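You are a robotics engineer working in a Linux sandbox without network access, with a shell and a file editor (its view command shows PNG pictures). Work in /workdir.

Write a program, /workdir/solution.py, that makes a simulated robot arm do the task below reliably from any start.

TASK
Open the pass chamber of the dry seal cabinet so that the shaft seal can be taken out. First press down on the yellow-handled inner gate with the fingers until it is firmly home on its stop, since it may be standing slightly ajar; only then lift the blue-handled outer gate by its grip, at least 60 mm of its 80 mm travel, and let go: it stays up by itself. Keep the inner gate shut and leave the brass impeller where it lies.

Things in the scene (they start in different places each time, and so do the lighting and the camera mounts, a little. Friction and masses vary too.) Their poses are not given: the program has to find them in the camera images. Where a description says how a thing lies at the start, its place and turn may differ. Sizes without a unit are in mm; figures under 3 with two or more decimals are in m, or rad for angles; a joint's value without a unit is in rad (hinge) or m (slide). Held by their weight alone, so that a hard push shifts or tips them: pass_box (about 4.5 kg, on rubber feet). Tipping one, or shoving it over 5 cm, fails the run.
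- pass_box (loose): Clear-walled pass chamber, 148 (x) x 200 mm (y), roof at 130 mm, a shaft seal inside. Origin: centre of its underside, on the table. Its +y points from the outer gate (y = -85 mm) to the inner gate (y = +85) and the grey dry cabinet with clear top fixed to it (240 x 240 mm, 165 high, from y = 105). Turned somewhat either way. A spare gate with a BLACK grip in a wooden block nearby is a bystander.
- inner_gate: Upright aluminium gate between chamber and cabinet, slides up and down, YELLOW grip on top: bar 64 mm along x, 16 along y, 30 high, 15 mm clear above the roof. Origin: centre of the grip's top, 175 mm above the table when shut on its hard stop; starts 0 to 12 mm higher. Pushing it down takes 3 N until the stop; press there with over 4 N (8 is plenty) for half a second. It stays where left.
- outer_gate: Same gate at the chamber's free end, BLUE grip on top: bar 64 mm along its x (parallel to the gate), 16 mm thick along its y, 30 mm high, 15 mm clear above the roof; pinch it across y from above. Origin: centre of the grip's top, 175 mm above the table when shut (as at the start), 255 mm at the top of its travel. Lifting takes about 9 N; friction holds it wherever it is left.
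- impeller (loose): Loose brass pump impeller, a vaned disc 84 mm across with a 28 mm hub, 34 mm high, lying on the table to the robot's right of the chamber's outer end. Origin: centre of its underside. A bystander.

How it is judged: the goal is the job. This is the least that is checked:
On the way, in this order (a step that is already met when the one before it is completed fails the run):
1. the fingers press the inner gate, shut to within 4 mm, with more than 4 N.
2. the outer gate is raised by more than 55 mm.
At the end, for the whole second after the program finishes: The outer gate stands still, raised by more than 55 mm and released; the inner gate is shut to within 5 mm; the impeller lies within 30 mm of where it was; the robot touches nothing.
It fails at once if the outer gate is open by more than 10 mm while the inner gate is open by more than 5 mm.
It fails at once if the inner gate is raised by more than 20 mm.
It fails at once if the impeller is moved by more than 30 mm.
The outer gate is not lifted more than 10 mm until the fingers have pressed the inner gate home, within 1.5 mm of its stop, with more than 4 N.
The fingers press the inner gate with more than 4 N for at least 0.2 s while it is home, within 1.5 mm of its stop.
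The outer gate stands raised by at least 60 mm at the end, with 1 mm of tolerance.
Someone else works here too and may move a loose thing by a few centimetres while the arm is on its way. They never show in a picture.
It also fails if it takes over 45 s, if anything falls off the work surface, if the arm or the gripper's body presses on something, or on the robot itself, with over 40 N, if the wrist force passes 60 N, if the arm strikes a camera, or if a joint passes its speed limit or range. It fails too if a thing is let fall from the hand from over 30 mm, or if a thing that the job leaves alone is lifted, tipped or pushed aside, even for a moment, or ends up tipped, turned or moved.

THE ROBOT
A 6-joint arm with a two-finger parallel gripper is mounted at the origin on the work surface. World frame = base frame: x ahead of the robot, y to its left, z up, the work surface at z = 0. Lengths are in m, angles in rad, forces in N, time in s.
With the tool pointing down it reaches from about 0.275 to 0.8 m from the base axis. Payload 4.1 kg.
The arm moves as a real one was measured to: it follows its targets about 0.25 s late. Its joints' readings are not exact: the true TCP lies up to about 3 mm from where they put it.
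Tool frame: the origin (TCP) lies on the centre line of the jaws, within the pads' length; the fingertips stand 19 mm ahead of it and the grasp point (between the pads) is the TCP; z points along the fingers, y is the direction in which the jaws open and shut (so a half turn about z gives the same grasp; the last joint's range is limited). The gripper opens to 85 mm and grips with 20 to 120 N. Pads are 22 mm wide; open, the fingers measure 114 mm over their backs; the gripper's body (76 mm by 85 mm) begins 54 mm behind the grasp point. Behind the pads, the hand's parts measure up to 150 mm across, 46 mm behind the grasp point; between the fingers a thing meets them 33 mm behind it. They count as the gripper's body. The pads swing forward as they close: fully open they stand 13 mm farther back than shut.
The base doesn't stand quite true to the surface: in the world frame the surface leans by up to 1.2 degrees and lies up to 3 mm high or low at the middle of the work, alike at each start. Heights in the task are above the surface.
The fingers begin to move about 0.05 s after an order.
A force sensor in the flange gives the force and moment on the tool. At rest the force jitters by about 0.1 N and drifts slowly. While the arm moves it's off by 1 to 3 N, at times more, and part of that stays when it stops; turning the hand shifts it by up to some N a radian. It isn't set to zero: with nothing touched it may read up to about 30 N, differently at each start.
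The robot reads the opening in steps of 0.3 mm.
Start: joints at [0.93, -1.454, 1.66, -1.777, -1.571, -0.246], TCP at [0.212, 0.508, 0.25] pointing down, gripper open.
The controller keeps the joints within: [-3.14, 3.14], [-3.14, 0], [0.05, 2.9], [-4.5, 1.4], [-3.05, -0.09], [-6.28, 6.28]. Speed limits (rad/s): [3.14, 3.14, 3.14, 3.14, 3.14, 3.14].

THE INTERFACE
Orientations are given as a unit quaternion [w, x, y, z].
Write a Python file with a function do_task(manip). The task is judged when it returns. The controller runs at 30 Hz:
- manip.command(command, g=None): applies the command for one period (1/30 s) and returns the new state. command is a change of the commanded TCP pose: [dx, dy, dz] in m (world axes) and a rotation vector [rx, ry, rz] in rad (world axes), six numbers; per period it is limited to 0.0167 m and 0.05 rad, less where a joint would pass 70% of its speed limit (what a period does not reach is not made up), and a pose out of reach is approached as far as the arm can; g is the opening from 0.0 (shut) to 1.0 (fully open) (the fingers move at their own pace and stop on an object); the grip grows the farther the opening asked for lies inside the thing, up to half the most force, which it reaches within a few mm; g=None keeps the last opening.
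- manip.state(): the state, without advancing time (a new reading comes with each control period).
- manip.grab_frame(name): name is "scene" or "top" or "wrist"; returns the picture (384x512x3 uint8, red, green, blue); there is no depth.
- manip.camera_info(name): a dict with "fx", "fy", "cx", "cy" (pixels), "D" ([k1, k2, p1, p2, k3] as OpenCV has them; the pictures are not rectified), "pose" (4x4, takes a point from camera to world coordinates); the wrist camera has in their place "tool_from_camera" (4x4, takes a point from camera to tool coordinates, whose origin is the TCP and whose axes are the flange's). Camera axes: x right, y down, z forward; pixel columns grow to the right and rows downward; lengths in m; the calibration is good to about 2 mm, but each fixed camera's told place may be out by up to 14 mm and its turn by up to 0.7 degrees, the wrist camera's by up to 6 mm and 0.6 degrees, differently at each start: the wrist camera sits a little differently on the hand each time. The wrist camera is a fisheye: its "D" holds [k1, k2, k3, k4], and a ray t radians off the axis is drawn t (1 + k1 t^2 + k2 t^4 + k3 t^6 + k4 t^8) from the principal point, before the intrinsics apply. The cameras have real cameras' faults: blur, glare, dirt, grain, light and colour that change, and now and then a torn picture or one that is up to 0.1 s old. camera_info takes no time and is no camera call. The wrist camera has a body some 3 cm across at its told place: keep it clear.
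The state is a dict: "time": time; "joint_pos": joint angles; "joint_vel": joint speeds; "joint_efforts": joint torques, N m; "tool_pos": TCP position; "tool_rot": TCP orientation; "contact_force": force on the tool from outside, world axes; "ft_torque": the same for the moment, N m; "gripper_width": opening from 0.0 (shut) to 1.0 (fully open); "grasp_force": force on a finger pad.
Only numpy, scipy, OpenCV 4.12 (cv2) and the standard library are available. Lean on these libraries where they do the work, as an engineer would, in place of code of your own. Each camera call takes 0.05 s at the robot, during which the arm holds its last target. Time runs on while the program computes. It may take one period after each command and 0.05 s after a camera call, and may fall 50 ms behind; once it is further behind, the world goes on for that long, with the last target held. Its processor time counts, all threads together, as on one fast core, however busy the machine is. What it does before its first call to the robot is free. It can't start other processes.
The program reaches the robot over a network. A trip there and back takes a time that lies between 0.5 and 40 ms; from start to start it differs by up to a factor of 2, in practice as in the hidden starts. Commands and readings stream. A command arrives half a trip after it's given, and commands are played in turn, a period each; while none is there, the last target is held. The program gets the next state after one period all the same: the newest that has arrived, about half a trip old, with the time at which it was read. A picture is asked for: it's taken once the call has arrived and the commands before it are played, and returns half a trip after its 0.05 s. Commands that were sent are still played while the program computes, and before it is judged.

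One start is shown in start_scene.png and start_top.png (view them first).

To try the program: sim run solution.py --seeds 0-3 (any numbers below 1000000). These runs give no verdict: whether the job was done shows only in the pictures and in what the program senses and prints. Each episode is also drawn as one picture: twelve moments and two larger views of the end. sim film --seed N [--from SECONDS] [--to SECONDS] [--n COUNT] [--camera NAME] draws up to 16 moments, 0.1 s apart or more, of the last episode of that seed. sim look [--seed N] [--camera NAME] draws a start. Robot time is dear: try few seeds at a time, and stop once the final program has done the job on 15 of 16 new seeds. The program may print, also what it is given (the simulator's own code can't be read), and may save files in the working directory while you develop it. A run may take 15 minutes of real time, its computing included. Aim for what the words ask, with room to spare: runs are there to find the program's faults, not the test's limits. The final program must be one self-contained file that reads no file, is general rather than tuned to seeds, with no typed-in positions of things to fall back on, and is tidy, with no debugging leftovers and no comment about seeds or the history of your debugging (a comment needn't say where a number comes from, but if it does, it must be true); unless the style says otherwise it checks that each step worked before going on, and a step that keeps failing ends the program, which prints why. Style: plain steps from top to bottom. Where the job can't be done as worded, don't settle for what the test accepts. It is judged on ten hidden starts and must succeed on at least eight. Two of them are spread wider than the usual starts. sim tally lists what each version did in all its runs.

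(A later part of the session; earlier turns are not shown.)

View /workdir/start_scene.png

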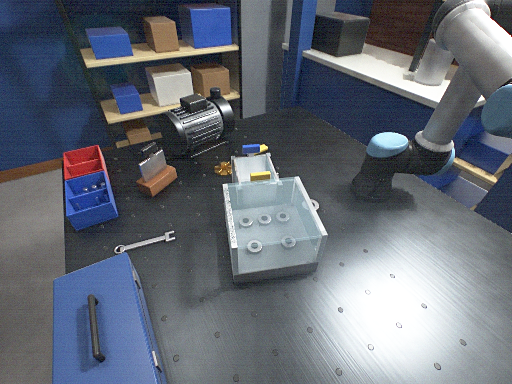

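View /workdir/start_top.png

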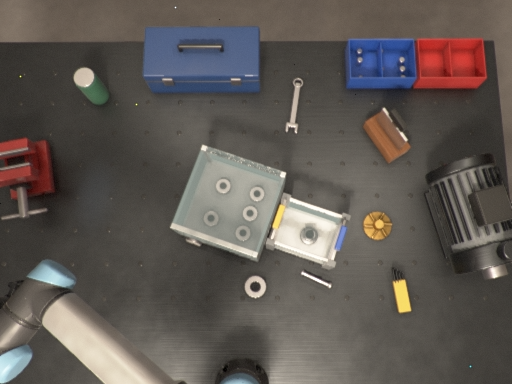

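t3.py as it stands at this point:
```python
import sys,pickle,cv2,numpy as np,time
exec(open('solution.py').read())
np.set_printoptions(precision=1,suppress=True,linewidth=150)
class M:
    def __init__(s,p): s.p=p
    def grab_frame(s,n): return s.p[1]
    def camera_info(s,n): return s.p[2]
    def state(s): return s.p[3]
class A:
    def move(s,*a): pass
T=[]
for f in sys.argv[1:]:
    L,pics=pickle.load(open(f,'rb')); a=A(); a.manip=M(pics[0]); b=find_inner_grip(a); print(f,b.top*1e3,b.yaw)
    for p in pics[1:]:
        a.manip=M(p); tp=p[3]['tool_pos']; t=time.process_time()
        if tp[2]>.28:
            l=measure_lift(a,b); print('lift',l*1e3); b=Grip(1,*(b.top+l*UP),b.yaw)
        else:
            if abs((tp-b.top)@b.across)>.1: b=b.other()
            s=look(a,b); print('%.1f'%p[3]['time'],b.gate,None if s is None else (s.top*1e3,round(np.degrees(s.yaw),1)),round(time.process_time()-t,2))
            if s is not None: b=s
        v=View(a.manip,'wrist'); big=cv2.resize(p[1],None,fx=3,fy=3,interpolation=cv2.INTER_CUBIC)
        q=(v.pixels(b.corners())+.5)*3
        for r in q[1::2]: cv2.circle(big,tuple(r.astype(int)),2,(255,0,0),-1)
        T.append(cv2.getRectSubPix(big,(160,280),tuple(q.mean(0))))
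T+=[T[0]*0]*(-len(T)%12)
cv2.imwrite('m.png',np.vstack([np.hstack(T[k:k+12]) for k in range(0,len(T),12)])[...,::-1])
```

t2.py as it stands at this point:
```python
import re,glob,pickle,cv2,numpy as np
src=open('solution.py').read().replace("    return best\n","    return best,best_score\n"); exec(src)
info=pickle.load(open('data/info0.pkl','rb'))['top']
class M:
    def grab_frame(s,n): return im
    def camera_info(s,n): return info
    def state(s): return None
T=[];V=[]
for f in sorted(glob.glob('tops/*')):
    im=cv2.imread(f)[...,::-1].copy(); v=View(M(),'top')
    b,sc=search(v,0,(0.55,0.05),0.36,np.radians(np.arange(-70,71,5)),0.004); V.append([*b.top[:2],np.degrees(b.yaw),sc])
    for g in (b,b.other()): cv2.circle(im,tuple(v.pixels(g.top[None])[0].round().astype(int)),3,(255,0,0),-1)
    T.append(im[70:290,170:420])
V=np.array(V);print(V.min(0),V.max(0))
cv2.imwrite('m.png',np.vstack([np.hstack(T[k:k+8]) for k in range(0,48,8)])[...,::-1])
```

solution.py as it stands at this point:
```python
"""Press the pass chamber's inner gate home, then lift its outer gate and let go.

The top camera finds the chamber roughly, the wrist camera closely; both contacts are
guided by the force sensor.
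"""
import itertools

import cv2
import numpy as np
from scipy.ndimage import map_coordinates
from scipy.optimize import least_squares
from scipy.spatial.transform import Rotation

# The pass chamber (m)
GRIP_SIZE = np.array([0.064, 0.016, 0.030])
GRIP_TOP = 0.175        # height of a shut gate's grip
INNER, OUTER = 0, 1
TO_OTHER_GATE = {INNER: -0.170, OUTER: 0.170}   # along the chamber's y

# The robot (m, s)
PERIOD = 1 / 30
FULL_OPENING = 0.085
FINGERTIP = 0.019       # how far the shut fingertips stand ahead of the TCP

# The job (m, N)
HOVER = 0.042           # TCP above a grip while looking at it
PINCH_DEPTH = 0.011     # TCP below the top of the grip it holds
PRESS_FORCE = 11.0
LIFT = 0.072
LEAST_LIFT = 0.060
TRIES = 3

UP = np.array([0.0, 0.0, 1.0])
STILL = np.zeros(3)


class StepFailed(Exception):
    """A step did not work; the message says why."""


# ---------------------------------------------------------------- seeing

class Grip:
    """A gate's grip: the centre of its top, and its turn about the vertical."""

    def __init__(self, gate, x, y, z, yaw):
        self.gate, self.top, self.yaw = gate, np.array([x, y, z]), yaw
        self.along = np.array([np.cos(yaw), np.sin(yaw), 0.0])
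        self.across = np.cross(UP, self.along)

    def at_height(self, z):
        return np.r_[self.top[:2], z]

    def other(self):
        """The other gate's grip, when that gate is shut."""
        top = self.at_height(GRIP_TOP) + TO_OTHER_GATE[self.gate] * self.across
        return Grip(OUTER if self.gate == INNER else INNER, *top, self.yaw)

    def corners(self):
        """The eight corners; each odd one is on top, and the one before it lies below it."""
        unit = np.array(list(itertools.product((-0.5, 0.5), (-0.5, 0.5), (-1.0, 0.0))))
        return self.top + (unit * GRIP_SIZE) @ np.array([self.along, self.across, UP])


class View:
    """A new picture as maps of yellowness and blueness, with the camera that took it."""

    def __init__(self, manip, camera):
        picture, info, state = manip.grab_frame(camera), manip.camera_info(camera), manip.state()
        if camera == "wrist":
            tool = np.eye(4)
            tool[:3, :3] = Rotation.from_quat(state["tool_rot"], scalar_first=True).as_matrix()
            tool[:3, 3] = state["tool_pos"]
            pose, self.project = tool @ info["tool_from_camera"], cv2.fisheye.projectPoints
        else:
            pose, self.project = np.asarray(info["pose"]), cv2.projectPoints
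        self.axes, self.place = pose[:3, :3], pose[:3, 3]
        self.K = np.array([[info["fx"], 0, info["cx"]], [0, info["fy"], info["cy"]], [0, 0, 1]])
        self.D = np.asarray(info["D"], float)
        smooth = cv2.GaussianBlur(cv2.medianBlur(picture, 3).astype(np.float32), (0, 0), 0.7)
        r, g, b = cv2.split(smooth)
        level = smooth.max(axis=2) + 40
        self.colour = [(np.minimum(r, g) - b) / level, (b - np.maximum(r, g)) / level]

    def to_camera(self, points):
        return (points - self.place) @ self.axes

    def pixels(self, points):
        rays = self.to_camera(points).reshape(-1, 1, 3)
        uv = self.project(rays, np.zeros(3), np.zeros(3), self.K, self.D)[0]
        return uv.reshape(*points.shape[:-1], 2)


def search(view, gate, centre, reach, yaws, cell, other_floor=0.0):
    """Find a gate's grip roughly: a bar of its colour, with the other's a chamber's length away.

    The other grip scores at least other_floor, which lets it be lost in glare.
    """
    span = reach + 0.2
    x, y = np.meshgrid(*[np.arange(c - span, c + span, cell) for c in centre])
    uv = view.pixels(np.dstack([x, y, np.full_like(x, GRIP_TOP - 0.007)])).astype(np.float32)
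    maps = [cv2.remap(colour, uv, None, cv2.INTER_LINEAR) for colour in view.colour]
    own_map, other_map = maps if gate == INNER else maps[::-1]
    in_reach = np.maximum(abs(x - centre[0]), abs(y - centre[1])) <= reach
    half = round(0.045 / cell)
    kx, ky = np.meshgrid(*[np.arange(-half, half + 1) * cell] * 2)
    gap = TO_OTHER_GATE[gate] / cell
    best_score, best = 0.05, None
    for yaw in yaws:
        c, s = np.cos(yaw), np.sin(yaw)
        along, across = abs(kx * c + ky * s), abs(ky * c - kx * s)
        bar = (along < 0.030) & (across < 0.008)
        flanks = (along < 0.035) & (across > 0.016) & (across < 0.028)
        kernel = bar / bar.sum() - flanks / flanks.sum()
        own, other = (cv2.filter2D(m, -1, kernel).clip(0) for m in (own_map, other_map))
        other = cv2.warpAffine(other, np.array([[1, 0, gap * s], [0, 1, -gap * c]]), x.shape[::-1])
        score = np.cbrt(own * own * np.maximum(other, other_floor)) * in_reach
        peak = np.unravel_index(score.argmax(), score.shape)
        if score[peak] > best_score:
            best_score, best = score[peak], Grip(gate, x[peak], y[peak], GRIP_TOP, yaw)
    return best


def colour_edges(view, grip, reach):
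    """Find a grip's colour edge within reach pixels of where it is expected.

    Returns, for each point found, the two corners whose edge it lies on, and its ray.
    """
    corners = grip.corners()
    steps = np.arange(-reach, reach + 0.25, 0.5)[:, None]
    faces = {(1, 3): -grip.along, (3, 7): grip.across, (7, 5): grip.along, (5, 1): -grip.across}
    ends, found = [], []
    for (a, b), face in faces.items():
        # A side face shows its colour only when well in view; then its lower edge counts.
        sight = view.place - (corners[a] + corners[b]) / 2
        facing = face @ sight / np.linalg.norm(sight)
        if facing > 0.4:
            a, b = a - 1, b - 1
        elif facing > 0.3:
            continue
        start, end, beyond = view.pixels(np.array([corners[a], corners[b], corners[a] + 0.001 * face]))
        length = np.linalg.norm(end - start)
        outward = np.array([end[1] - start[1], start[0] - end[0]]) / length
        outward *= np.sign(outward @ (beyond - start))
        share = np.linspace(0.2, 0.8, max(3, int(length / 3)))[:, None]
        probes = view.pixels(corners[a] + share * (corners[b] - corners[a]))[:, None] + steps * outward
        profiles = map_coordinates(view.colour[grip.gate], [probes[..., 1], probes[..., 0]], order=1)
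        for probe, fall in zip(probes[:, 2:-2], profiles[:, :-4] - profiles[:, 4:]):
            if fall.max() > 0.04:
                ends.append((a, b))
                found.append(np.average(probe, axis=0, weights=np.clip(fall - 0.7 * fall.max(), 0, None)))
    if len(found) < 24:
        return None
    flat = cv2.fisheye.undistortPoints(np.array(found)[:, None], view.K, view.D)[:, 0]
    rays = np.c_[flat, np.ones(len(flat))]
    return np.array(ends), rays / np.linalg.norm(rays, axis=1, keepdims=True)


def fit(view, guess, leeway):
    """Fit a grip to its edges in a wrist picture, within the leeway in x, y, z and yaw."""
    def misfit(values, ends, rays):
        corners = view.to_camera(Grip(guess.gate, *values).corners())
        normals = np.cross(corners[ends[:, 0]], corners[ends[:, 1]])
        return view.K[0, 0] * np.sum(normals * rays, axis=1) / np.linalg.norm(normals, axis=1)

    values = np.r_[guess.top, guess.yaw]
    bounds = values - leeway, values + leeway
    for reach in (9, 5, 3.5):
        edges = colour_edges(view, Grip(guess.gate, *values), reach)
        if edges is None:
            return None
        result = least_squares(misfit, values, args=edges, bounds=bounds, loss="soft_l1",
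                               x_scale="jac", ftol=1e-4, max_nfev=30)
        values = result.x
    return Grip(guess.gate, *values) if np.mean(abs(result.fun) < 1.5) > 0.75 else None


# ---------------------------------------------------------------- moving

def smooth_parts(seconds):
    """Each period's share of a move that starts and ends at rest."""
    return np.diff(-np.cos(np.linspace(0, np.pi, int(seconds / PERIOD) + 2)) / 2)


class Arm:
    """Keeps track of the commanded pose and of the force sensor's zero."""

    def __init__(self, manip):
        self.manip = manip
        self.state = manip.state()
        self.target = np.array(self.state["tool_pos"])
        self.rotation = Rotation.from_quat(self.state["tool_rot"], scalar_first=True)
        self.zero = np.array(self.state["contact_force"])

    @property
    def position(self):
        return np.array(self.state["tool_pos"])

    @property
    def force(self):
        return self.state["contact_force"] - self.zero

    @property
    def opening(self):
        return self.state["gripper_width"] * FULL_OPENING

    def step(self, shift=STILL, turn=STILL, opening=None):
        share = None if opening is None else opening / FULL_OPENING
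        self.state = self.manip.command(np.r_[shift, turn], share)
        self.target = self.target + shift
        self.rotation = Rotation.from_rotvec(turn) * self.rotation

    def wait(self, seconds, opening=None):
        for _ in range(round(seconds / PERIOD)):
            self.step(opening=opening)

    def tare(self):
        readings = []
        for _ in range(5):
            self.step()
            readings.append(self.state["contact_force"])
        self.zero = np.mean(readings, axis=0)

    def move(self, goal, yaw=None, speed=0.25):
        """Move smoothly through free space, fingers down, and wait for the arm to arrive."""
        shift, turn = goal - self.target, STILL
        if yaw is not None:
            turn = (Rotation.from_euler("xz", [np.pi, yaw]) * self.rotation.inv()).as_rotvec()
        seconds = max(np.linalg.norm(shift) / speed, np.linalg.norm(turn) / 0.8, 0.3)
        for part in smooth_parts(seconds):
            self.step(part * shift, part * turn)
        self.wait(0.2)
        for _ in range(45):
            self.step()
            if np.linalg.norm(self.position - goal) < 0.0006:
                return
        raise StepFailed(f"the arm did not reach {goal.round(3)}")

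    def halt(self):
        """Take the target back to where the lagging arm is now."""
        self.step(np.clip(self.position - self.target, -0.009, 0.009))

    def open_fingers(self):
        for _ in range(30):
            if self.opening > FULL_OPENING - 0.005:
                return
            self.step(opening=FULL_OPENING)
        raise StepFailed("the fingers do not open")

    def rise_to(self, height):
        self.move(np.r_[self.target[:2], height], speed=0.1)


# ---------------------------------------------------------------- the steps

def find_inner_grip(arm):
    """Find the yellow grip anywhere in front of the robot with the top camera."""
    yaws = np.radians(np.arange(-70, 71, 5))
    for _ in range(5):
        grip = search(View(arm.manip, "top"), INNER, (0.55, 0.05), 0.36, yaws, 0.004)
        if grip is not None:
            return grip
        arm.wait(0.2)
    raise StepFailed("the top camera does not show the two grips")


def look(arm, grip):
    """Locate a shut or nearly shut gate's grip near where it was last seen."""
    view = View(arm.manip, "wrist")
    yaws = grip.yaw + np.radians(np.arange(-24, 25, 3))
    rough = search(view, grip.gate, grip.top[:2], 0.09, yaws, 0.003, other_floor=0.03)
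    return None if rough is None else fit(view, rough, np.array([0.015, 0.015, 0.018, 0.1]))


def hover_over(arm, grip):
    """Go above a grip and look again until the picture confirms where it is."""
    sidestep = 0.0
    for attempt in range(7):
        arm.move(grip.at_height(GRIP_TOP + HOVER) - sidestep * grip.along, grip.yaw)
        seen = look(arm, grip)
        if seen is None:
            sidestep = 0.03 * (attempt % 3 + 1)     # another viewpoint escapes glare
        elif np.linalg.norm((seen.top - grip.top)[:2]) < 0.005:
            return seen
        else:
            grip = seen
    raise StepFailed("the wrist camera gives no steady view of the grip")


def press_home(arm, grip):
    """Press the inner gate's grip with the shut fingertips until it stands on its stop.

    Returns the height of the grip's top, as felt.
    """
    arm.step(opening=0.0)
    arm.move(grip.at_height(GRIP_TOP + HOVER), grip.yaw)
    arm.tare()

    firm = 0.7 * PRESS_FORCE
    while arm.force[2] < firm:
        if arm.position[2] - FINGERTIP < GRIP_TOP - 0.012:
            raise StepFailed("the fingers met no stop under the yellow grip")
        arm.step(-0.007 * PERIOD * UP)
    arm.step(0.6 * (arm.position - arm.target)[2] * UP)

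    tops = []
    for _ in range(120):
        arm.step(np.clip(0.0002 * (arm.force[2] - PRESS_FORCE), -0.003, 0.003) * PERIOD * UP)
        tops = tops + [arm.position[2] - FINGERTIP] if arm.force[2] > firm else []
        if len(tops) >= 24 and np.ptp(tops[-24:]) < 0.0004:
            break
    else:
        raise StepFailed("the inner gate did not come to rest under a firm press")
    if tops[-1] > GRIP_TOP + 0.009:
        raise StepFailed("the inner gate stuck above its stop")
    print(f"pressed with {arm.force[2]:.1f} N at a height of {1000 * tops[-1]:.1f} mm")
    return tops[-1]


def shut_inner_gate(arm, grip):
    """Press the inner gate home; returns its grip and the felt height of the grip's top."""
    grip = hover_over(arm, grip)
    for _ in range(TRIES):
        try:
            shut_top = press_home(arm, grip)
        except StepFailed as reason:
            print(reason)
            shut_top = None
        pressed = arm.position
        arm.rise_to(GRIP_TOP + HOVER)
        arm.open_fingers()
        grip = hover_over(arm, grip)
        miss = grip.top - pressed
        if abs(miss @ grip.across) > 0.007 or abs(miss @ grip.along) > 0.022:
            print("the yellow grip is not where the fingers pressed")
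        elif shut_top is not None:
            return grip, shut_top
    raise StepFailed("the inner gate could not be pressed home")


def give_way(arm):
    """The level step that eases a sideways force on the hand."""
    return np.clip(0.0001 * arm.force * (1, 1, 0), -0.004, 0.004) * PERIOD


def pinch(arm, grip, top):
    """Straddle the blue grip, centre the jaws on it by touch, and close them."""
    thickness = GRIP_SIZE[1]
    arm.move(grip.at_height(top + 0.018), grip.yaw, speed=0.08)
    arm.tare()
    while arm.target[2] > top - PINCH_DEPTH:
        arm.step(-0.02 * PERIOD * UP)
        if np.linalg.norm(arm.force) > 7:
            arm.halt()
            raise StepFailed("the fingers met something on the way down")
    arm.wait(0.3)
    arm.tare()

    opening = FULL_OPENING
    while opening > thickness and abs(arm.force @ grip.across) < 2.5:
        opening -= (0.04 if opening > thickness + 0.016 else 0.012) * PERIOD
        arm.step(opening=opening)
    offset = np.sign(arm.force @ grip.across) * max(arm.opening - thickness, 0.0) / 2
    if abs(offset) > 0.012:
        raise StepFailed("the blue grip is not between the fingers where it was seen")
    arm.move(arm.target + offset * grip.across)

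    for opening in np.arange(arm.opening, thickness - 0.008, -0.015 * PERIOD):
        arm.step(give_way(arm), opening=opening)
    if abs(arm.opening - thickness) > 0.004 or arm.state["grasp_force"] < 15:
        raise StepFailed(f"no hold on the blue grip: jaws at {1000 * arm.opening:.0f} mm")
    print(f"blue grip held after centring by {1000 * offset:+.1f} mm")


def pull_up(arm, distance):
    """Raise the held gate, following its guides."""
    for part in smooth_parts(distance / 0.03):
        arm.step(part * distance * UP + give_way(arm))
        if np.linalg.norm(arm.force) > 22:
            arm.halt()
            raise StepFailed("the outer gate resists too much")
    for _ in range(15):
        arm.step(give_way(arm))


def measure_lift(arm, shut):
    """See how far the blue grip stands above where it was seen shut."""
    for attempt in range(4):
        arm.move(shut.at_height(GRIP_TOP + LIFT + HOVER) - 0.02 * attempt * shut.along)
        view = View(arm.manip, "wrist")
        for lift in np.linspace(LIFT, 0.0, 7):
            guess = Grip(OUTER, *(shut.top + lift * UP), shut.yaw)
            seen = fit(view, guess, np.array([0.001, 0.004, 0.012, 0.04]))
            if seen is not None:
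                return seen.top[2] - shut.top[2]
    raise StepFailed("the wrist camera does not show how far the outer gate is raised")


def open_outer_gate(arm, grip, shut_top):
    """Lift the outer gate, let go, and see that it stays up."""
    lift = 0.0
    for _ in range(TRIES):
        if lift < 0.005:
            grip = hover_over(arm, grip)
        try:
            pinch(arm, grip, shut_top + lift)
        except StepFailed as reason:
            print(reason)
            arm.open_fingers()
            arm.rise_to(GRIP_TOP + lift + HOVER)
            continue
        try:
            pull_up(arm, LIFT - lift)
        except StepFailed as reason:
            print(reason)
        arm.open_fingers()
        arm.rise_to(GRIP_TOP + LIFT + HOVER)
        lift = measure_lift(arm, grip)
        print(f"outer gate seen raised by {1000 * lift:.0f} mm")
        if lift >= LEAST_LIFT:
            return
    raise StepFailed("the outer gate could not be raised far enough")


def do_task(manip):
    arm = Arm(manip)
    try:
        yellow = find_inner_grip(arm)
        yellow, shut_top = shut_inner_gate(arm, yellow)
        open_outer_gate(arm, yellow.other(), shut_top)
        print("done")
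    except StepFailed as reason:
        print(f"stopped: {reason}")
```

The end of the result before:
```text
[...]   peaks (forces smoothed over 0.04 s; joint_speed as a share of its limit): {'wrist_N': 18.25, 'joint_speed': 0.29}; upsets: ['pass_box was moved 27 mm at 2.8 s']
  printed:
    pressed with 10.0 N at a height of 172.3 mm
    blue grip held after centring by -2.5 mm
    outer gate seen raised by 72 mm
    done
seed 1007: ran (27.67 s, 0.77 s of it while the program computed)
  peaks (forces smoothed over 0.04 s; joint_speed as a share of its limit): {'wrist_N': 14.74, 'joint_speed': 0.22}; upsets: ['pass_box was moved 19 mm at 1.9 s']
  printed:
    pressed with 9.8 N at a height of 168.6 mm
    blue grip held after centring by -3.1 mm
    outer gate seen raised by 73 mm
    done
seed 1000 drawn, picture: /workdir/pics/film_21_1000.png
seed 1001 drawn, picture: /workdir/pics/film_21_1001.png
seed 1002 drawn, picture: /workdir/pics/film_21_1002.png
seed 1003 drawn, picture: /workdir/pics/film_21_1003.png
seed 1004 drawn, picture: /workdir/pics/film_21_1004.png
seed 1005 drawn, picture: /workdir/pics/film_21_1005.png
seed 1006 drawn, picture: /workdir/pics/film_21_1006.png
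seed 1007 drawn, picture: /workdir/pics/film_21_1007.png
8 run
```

```bash
cd /workdir; cat solution.py tail.py > dev.py; sim run dev.py --seeds 1001; f=$(ls -t data/r_*|head -1); python3 -c "
import pickle,cv2,numpy as np
L,p=pickle.load(open('$f','rb')); I=[x[1] for x in p][:8]; I+=[I[0]*0]*(8-len(I))
cv2.imwrite('m.png',np.vstack([np.hstack(I[:4]),np.hstack(I[4:])])[...,::-1])"
```

View /workdir/m.png

```text
seed 1001: ran (11.0 s, 0.84 s of it while the program computed)
  peaks (forces smoothed over 0.04 s; joint_speed as a share of its limit): {'wrist_N': 1.17, 'joint_speed': 0.31}
  printed:
      fit None
      fit None
      fit None
      fit None
      fit None
      fit None
      fit None
    stopped: the wrist camera gives no steady view of the grip
    /workdir/data/r_215304792.pkl
seed 1001 drawn, picture: /workdir/pics/film_22_1001.png
1 run
```

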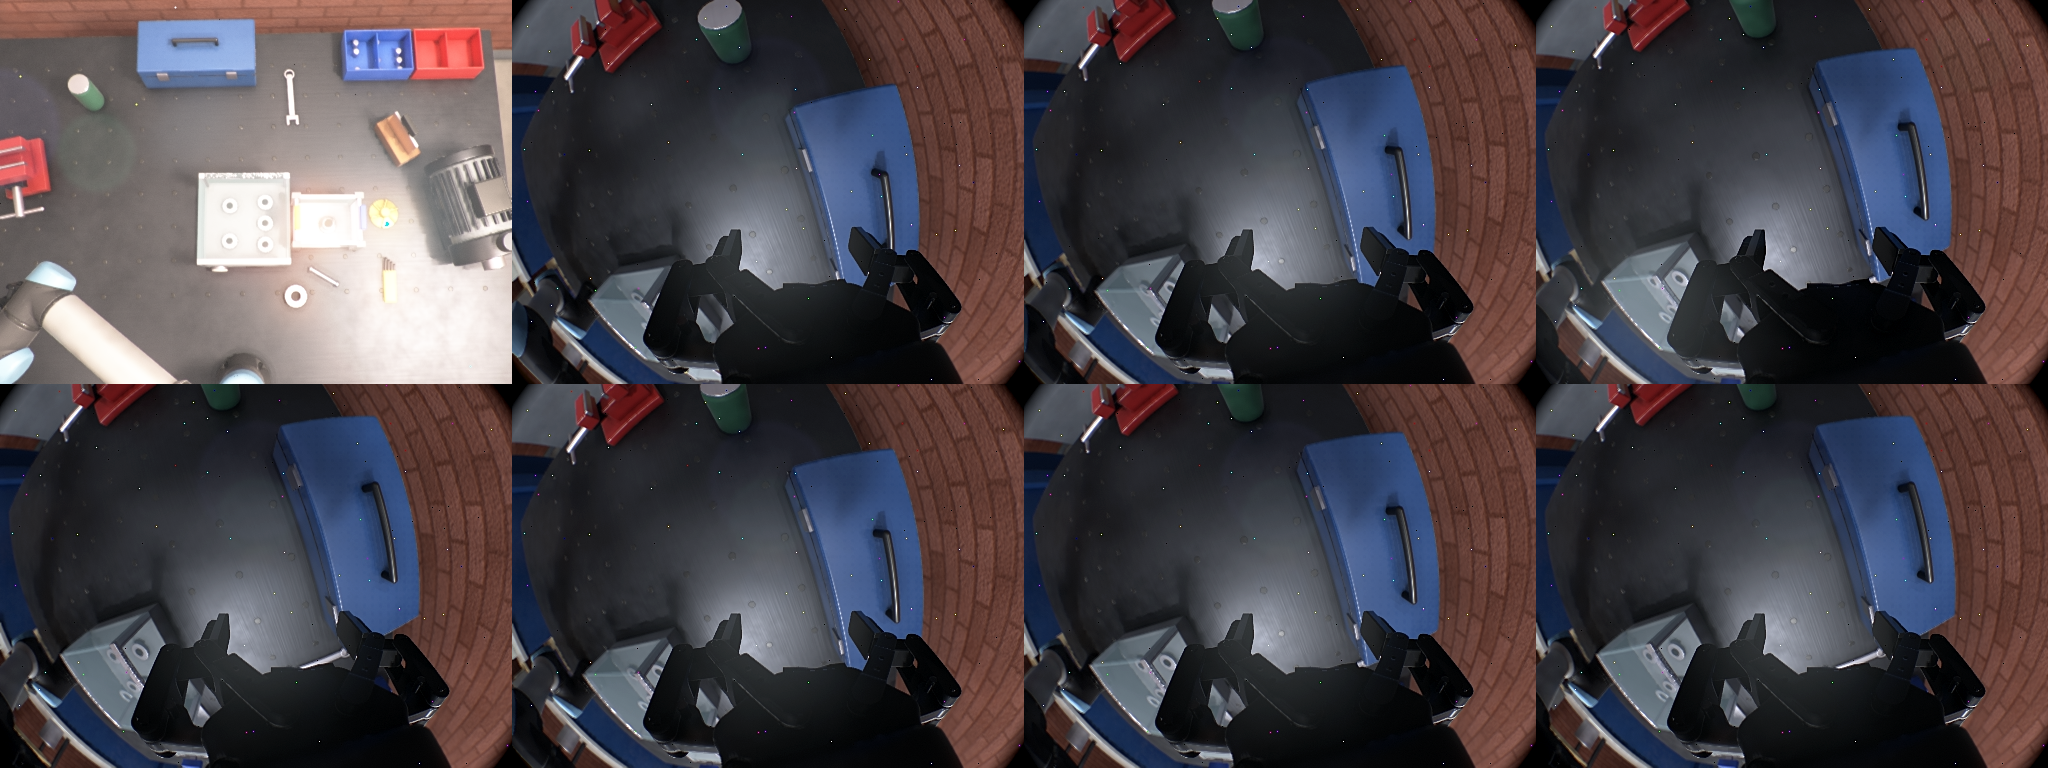

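```bash
cd /workdir; for s in $(seq 148 219); do f=$(sim look --seed $s --camera top | awk '{print $2}'); mv $f tops/$s.png; done
python3 -c "
import pickle,cv2
L,p=pickle.load(open('data/r_215304792.pkl','rb')); cv2.imwrite('tops/999.png',p[0][1][...,::-1])"
sed -i 's/maps = \[cv2.remap(colour, uv/maps = [cv2.remap(colour.clip(0), uv/' solution.py
cat > t2.py <<'E'
import re,glob,pickle,cv2,numpy as np
src=open('solution.py').read().replace("    return best\n","    return best,best_score\n"); src=re.sub(r"best_score, best = \S+, None","best_score, best = 0, None",src); exec(src)
info=pickle.load(open('data/info0.pkl','rb'))['top']
class M:
    def grab_frame(s,n): return im
    def camera_info(s,n): return info
    def state(s): return None
T=[];V=[];Y=np.radians(np.arange(-70,71,5))
for f in sorted(glob.glob('tops/*')):
    im=cv2.imread(f)[...,::-1].copy(); v=View(M(),'top')
    b,sc=search(v,0,(0.55,0.05),0.36,Y,0.004)
    for g in (b,b.other()):
        c=tuple(v.pixels(g.top[None])[0].round().astype(int)); cv2.circle(im,c,3,(255,0,0),-1)
        for m in v.colour: cv2.circle(m,c,18,0,-1)
    V.append((sc,search(v,0,(0.55,0.05),0.36,Y,0.004)[1],*b.top[:2],b.yaw)); T.append(cv2.resize(im,(384,288)))
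V=np.array(V); o=V[:,0].argsort(); print(V[o[:12]].round(3)); print(V.min(0).round(2),V.max(0).round(2), np.sort(V[:,1])[-8:].round(3))
T=[T[i] for i in o[:12]]
cv2.imwrite('m.png',np.vstack([np.hstack(T[k:k+4]) for k in range(0,12,4)])[...,::-1])
E
python3 t2.py
```

View /workdir/m.png

```text
[[ 0.076  0.018  0.45  -0.146  0.   ]
 [ 0.14   0.057  0.626  0.066 -0.524]
 [ 0.148  0.031  0.53   0.094  0.262]
 [ 0.162  0.044  0.606  0.094  0.   ]
 [ 0.166  0.023  0.71   0.138  0.   ]
 [ 0.169  0.038  0.59   0.106  0.   ]
 [ 0.187  0.016  0.498 -0.106  0.175]
 [ 0.195  0.045  0.63   0.146  0.   ]
 [ 0.197  0.041  0.51  -0.102 -0.262]
 [ 0.205  0.035  0.478 -0.038 -0.524]
 [ 0.209  0.053  0.586 -0.042  0.175]
 [ 0.21   0.044  0.638 -0.022  0.349]]
[ 0.08  0.01  0.43 -0.18 -0.7 ] [0.33 0.06 0.71 0.24 0.7 ] [0.049 0.049 0.05  0.051 0.053 0.054 0.057 0.058]
```

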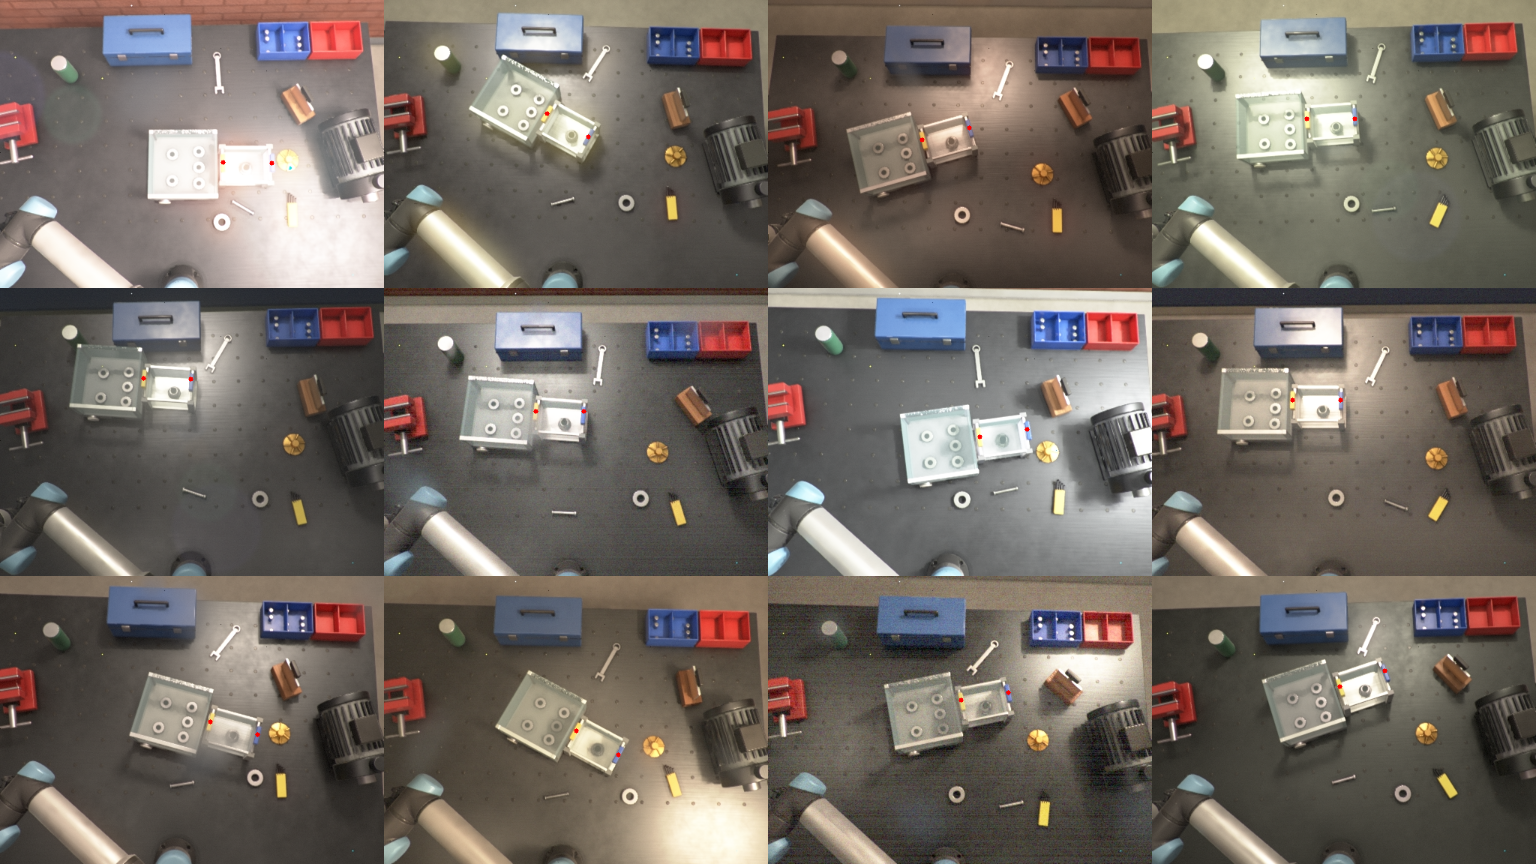

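```bash
cd /workdir; python3 - <<'E'
s=open('solution.py').read()
def rep(a,b):
    global s
    assert s.count(a)==1,a
    s=s.replace(a,b)
rep("cell, other_floor=0.0):","cell, least_score, other_floor=0.0):")
rep("best_score, best = 0.05, None","best_score, best = least_score, None")
rep("0.003, other_floor=0.03)","0.003, least_score=0.05, other_floor=0.03)")
i=s.index("def find_inner_grip"); j=s.index("def look(")
s=s[:i]+'''def find_inner_grip(arm):
    """Find the yellow grip in the work area: with the top camera, else with the hand held high."""
    yaws = np.radians(np.arange(-70, 71, 5))
    for lookout in (None, None, *LOOKOUTS):
        if lookout is not None:
            print("the grips are not clear to see; looking with the wrist camera from high up")
            arm.move(np.array(lookout), 0.0)
        view = View(arm.manip, "top" if lookout is None else "wrist")
        grip = search(view, INNER, WORK_CENTRE, WORK_REACH, yaws, 0.004, least_score=0.09)
        if grip is not None:
            return grip
    raise StepFailed("no camera shows the two grips")


'''+s[j:]
rep('''
# The job (m, N)
''','''WORK_CENTRE, WORK_REACH = (0.55, 0.05), 0.36    # the square that is searched
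LOOKOUTS = ((0.45, 0.1, 0.42), (0.45, -0.1, 0.42), (0.35, 0.0, 0.42))

# The job (m, N)
''')
rep('''    def wait(self, seconds, opening=None):
        for _ in range(round(seconds / PERIOD)):
            self.step(opening=opening)''','''    def wait(self, seconds):
        for _ in range(round(seconds / PERIOD)):
            self.step()''')
rep('''        arm.move(grip.at_height(GRIP_TOP + HOVER) - sidestep''','''        arm.move(grip.at_height(GRIP_TOP + HOVER) - sidestep''')
open('solution.py','w').write(s)
E
python3 t3.py data/r_214832419.pkl data/r_215091749.pkl data/r_215200661.pkl data/r_214861988.pkl | grep -c None
sim run solution.py --seeds 1001
```

```text
0
seed 1001: ran (37.59 s, 1.39 s of it while the program computed)
  peaks (forces smoothed over 0.04 s; joint_speed as a share of its limit): {'wrist_N': 20.17, 'joint_speed': 0.26}; upsets: ['pass_box was moved 31 mm at 8.7 s']
  printed:
    the grips are not clear to see; looking with the wrist camera from high up
    the fingers met no stop under the yellow grip
    the yellow grip is not where the fingers pressed
    pressed with 9.6 N at a height of 174.4 mm
    blue grip held after centring by +3.9 mm
    outer gate seen raised by 73 mm
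    done
seed 1001 drawn, picture: /workdir/pics/film_23_1001.png
1 run
```

```bash
cd /workdir; sim run solution.py --seeds 2000-2007 | grep -v drawn
```

```text
seed 2000: ran (26.62 s, 0.68 s of it while the program computed)
  peaks (forces smoothed over 0.04 s; joint_speed as a share of its limit): {'wrist_N': 17.6, 'joint_speed': 0.29}; upsets: ['pass_box was moved 18 mm at 2.4 s']
  printed:
    pressed with 10.0 N at a height of 172.9 mm
    blue grip held after centring by -0.6 mm
    outer gate seen raised by 70 mm
    done
seed 2001: ran (26.77 s, 0.63 s of it while the program computed)
  peaks (forces smoothed over 0.04 s; joint_speed as a share of its limit): {'wrist_N': 14.98, 'joint_speed': 0.24}
  printed:
    pressed with 10.0 N at a height of 171.0 mm
    blue grip held after centring by -4.9 mm
    outer gate seen raised by 72 mm
    done
seed 2002: ran (26.58 s, 0.7 s of it while the program computed)
  peaks (forces smoothed over 0.04 s; joint_speed as a share of its limit): {'wrist_N': 18.69, 'joint_speed': 0.26}
  printed:
    pressed with 9.9 N at a height of 171.0 mm
    blue grip held after centring by -3.0 mm
    outer gate seen raised by 71 mm
    done
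seed 2003: ran (26.22 s, 0.68 s of it while the program computed)
  peaks (forces smoothed over 0.04 s; joint_speed as a share of its limit): {'wrist_N': 18.53, 'joint_speed': 0.29}
  printed:
    pressed with 9.7 N at a height of 171.9 mm
    blue grip held after centring by -3.8 mm
    outer gate seen raised by 72 mm
    done
seed 2004: ran (26.7 s, 0.63 s of it while the program computed)
  peaks (forces smoothed over 0.04 s; joint_speed as a share of its limit): {'wrist_N': 17.61, 'joint_speed': 0.3}; upsets: ['pass_box was moved 35 mm at 2.5 s']
  printed:
    pressed with 9.9 N at a height of 172.9 mm
    blue grip held after centring by -2.4 mm
    outer gate seen raised by 70 mm
    done
seed 2005: ran (36.6 s, 0.83 s of it while the program computed)
  peaks (forces smoothed over 0.04 s; joint_speed as a share of its limit): {'wrist_N': 13.52, 'joint_speed': 0.25}; upsets: ['pass_box was moved 27 mm at 8.6 s']
  printed:
    pressed with 9.9 N at a height of 165.7 mm
    the yellow grip is not where the fingers pressed
    pressed with 10.1 N at a height of 172.4 mm
    blue grip held after centring by +3.9 mm
    outer gate seen raised by 72 mm
    done
seed 2006: ran (27.3 s, 0.63 s of it while the program computed)
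  peaks (forces smoothed over 0.04 s; joint_speed as a share of its limit): {'wrist_N': 14.52, 'joint_speed': 0.23}; upsets: ['pass_box was moved 24 mm at 2.8 s']
  printed:
    pressed with 9.9 N at a height of 170.7 mm
    blue grip held after centring by -3.1 mm
    outer gate seen raised by 72 mm
    done
seed 2007: ran (26.74 s, 0.64 s of it while the program computed)
  peaks (forces smoothed over 0.04 s; joint_speed as a share of its limit): {'wrist_N': 15.79, 'joint_speed': 0.24}; upsets: ['pass_box was moved 34 mm at 2.2 s']
  printed:
    pressed with 10.2 N at a height of 170.5 mm
    blue grip held after centring by +3.3 mm
    outer gate seen raised by 72 mm
    done
8 run
```

```bash
cd /workdir; sim run solution.py --seeds 2008-2015 | grep -v drawn; python3 -c "
import cv2,glob,numpy as np
I=[cv2.imread(sorted(glob.glob(f'pics/film_*_{s}.png'))[-1]) for s in range(2000,2016)]
T=[np.hstack([i[450:675,900:1200][20:170,40:240].repeat(2,0).repeat(2,1)[:240,:250],cv2.resize(i[675:,600:][60:360,130:480],(280,240))]) for i in I]
cv2.imwrite('m.png',np.vstack([np.hstack(T[k:k+4]) for k in range(0,16,4)]))"; sim tally
```

View /workdir/m.png

```text
seed 2008: ran (27.18 s, 0.64 s of it while the program computed)
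  peaks (forces smoothed over 0.04 s; joint_speed as a share of its limit): {'wrist_N': 12.31, 'joint_speed': 0.22}
  printed:
    pressed with 9.8 N at a height of 170.2 mm
    blue grip held after centring by -0.9 mm
    outer gate seen raised by 70 mm
    done
seed 2009: ran (26.66 s, 0.67 s of it while the program computed)
  peaks (forces smoothed over 0.04 s; joint_speed as a share of its limit): {'wrist_N': 16.62, 'joint_speed': 0.26}; upsets: ['pass_box was moved 31 mm at 2.3 s']
  printed:
    pressed with 10.0 N at a height of 171.0 mm
    blue grip held after centring by +0.1 mm
    outer gate seen raised by 73 mm
    done
seed 2010: ran (26.61 s, 0.68 s of it while the program computed)
  peaks (forces smoothed over 0.04 s; joint_speed as a share of its limit): {'wrist_N': 16.71, 'joint_speed': 0.25}
  printed:
    pressed with 9.9 N at a height of 170.6 mm
    blue grip held after centring by -0.4 mm
    outer gate seen raised by 71 mm
    done
seed 2011: ran (34.45 s, 0.75 s of it while the program computed)
  peaks (forces smoothed over 0.04 s; joint_speed as a share of its limit): {'wrist_N': 16.91, 'joint_speed': 0.28}; upsets: ['pass_box was moved 30 mm at 7.2 s']
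  printed:
    pressed with 10.4 N at a height of 173.0 mm
    the yellow grip is not where the fingers pressed
    pressed with 10.3 N at a height of 173.1 mm
    blue grip held after centring by +2.0 mm
    outer gate seen raised by 72 mm
    done
seed 2012: ran (27.43 s, 0.71 s of it while the program computed)
  peaks (forces smoothed over 0.04 s; joint_speed as a share of its limit): {'wrist_N': 19.92, 'joint_speed': 0.33}
  printed:
    pressed with 9.5 N at a height of 174.1 mm
    blue grip held after centring by -0.1 mm
    outer gate seen raised by 72 mm
    done
seed 2013: ran (26.68 s, 0.64 s of it while the program computed)
  peaks (forces smoothed over 0.04 s; joint_speed as a share of its limit): {'wrist_N': 17.69, 'joint_speed': 0.3}; upsets: ['pass_box was moved 24 mm at 2.5 s']
  printed:
    pressed with 10.1 N at a height of 172.8 mm
    blue grip held after centring by +0.6 mm
    outer gate seen raised by 72 mm
    done
seed 2014: ran (27.14 s, 0.69 s of it while the program computed)
  peaks (forces smoothed over 0.04 s; joint_speed as a share of its limit): {'wrist_N': 16.5, 'joint_speed': 0.23}; upsets: ['pass_box was moved 28 mm at 2.7 s']
  printed:
    pressed with 9.8 N at a height of 170.9 mm
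    blue grip held after centring by +0.3 mm
    outer gate seen raised by 72 mm
    done
seed 2015: ran (26.62 s, 0.68 s of it while the program computed)
  peaks (forces smoothed over 0.04 s; joint_speed as a share of its limit): {'wrist_N': 15.1, 'joint_speed': 0.26}; upsets: ['pass_box was moved 31 mm at 2.5 s']
  printed:
    pressed with 10.3 N at a height of 171.9 mm
    blue grip held after centring by -2.5 mm
    outer gate seen raised by 69 mm
    done
8 run
version 1, probe.py: 1 runs, on seeds 0; peak wrist force 0 N, highest fall 0 mm, largest shift of a thing to be left alone 0 mm
version 2, probe.py: 3 runs, on seeds 0-2; peak wrist force 1 N, highest fall 0 mm, largest shift of a thing to be left alone 0 mm
version 3, dev.py: 1 runs, on seeds 0; peak wrist force 12 N, highest fall 0 mm, largest shift of a thing to be left alone 0 mm
version 4, dev.py: 4 runs, on seeds 108,116,134,144; peak wrist force 16 N, highest fall 0 mm, largest shift of a thing to be left alone 0 mm
version 5, dev.py: 1 runs, on seeds 134; peak wrist force 16 N, highest fall 0 mm, largest shift of a thing to be left alone 0 mm
version 6, dev2.py: 1 runs, on seeds 1; peak wrist force 14 N, highest fall 0 mm, largest shift of a thing to be left alone 0 mm
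version 7, dev3.py: 1 runs, on seeds 2; peak wrist force 17 N, highest fall 0 mm, largest shift of a thing to be left alone 0 mm
version 8, dev4.py: 1 runs, on seeds 3; peak wrist force 33 N, highest fall 0 mm, largest shift of a thing to be left alone 0 mm
version 9, solution.py: 8 runs, on seeds 1000-1007; peak wrist force 20 N, highest fall 0 mm, largest shift of a thing to be left alone 0 mm
version 10, dev.py: 1 runs, on seeds 1001; peak wrist force 1 N, highest fall 0 mm, largest shift of a thing to be left alone 0 mm
version 11, solution.py as it stands: 17 runs, on seeds 1001,2000-2015; peak wrist force 20 N, highest fall 0 mm, largest shift of a thing to be left alone 0 mm
```

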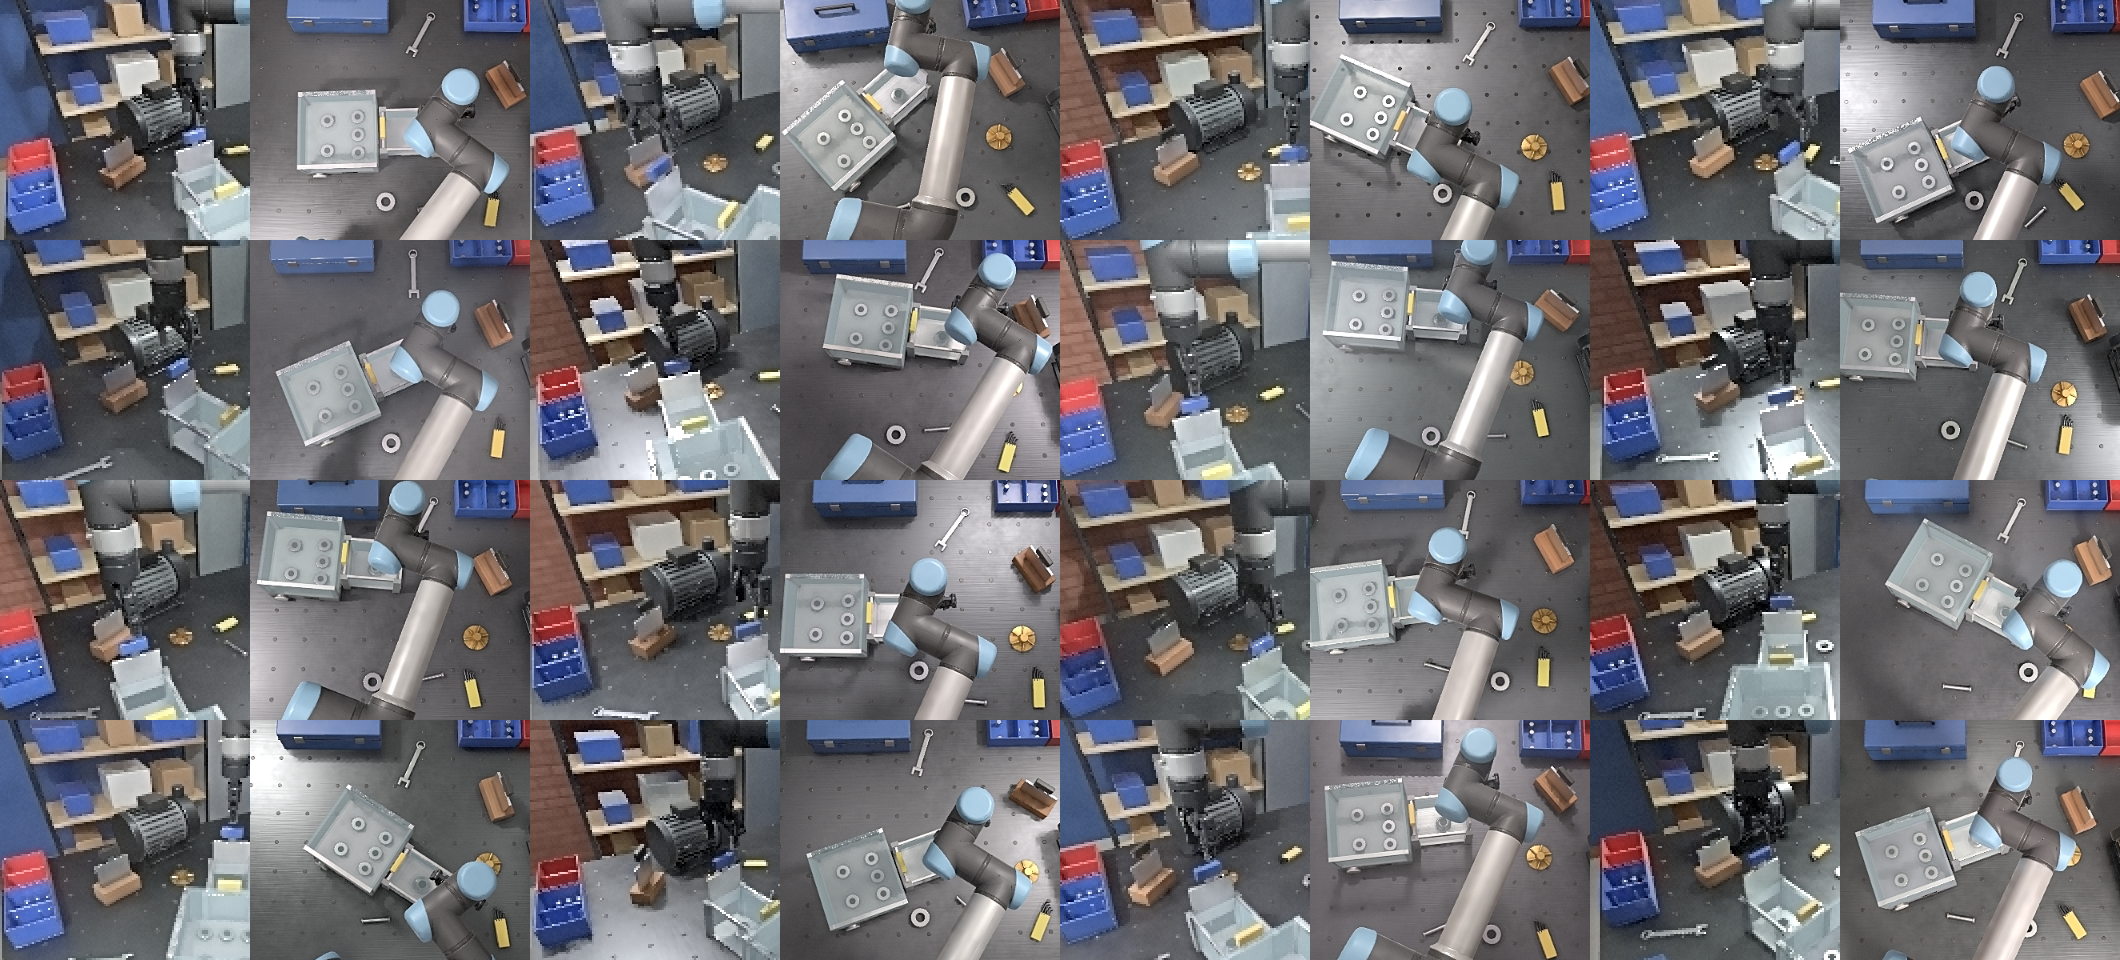

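```bash
cd /workdir; rm -rf data tops dev*.py inj.py lg.py m.png probe.py t.py t2.py t3.py tail.py vis.py __pycache__; ls; sim tally | tail -1
```

```text
pics
solution.py
start_scene.png
start_top.png
version 11, solution.py as it stands: 17 runs, on seeds 1001,2000-2015; peak wrist force 20 N, highest fall 0 mm, largest shift of a thing to be left alone 0 mm
```

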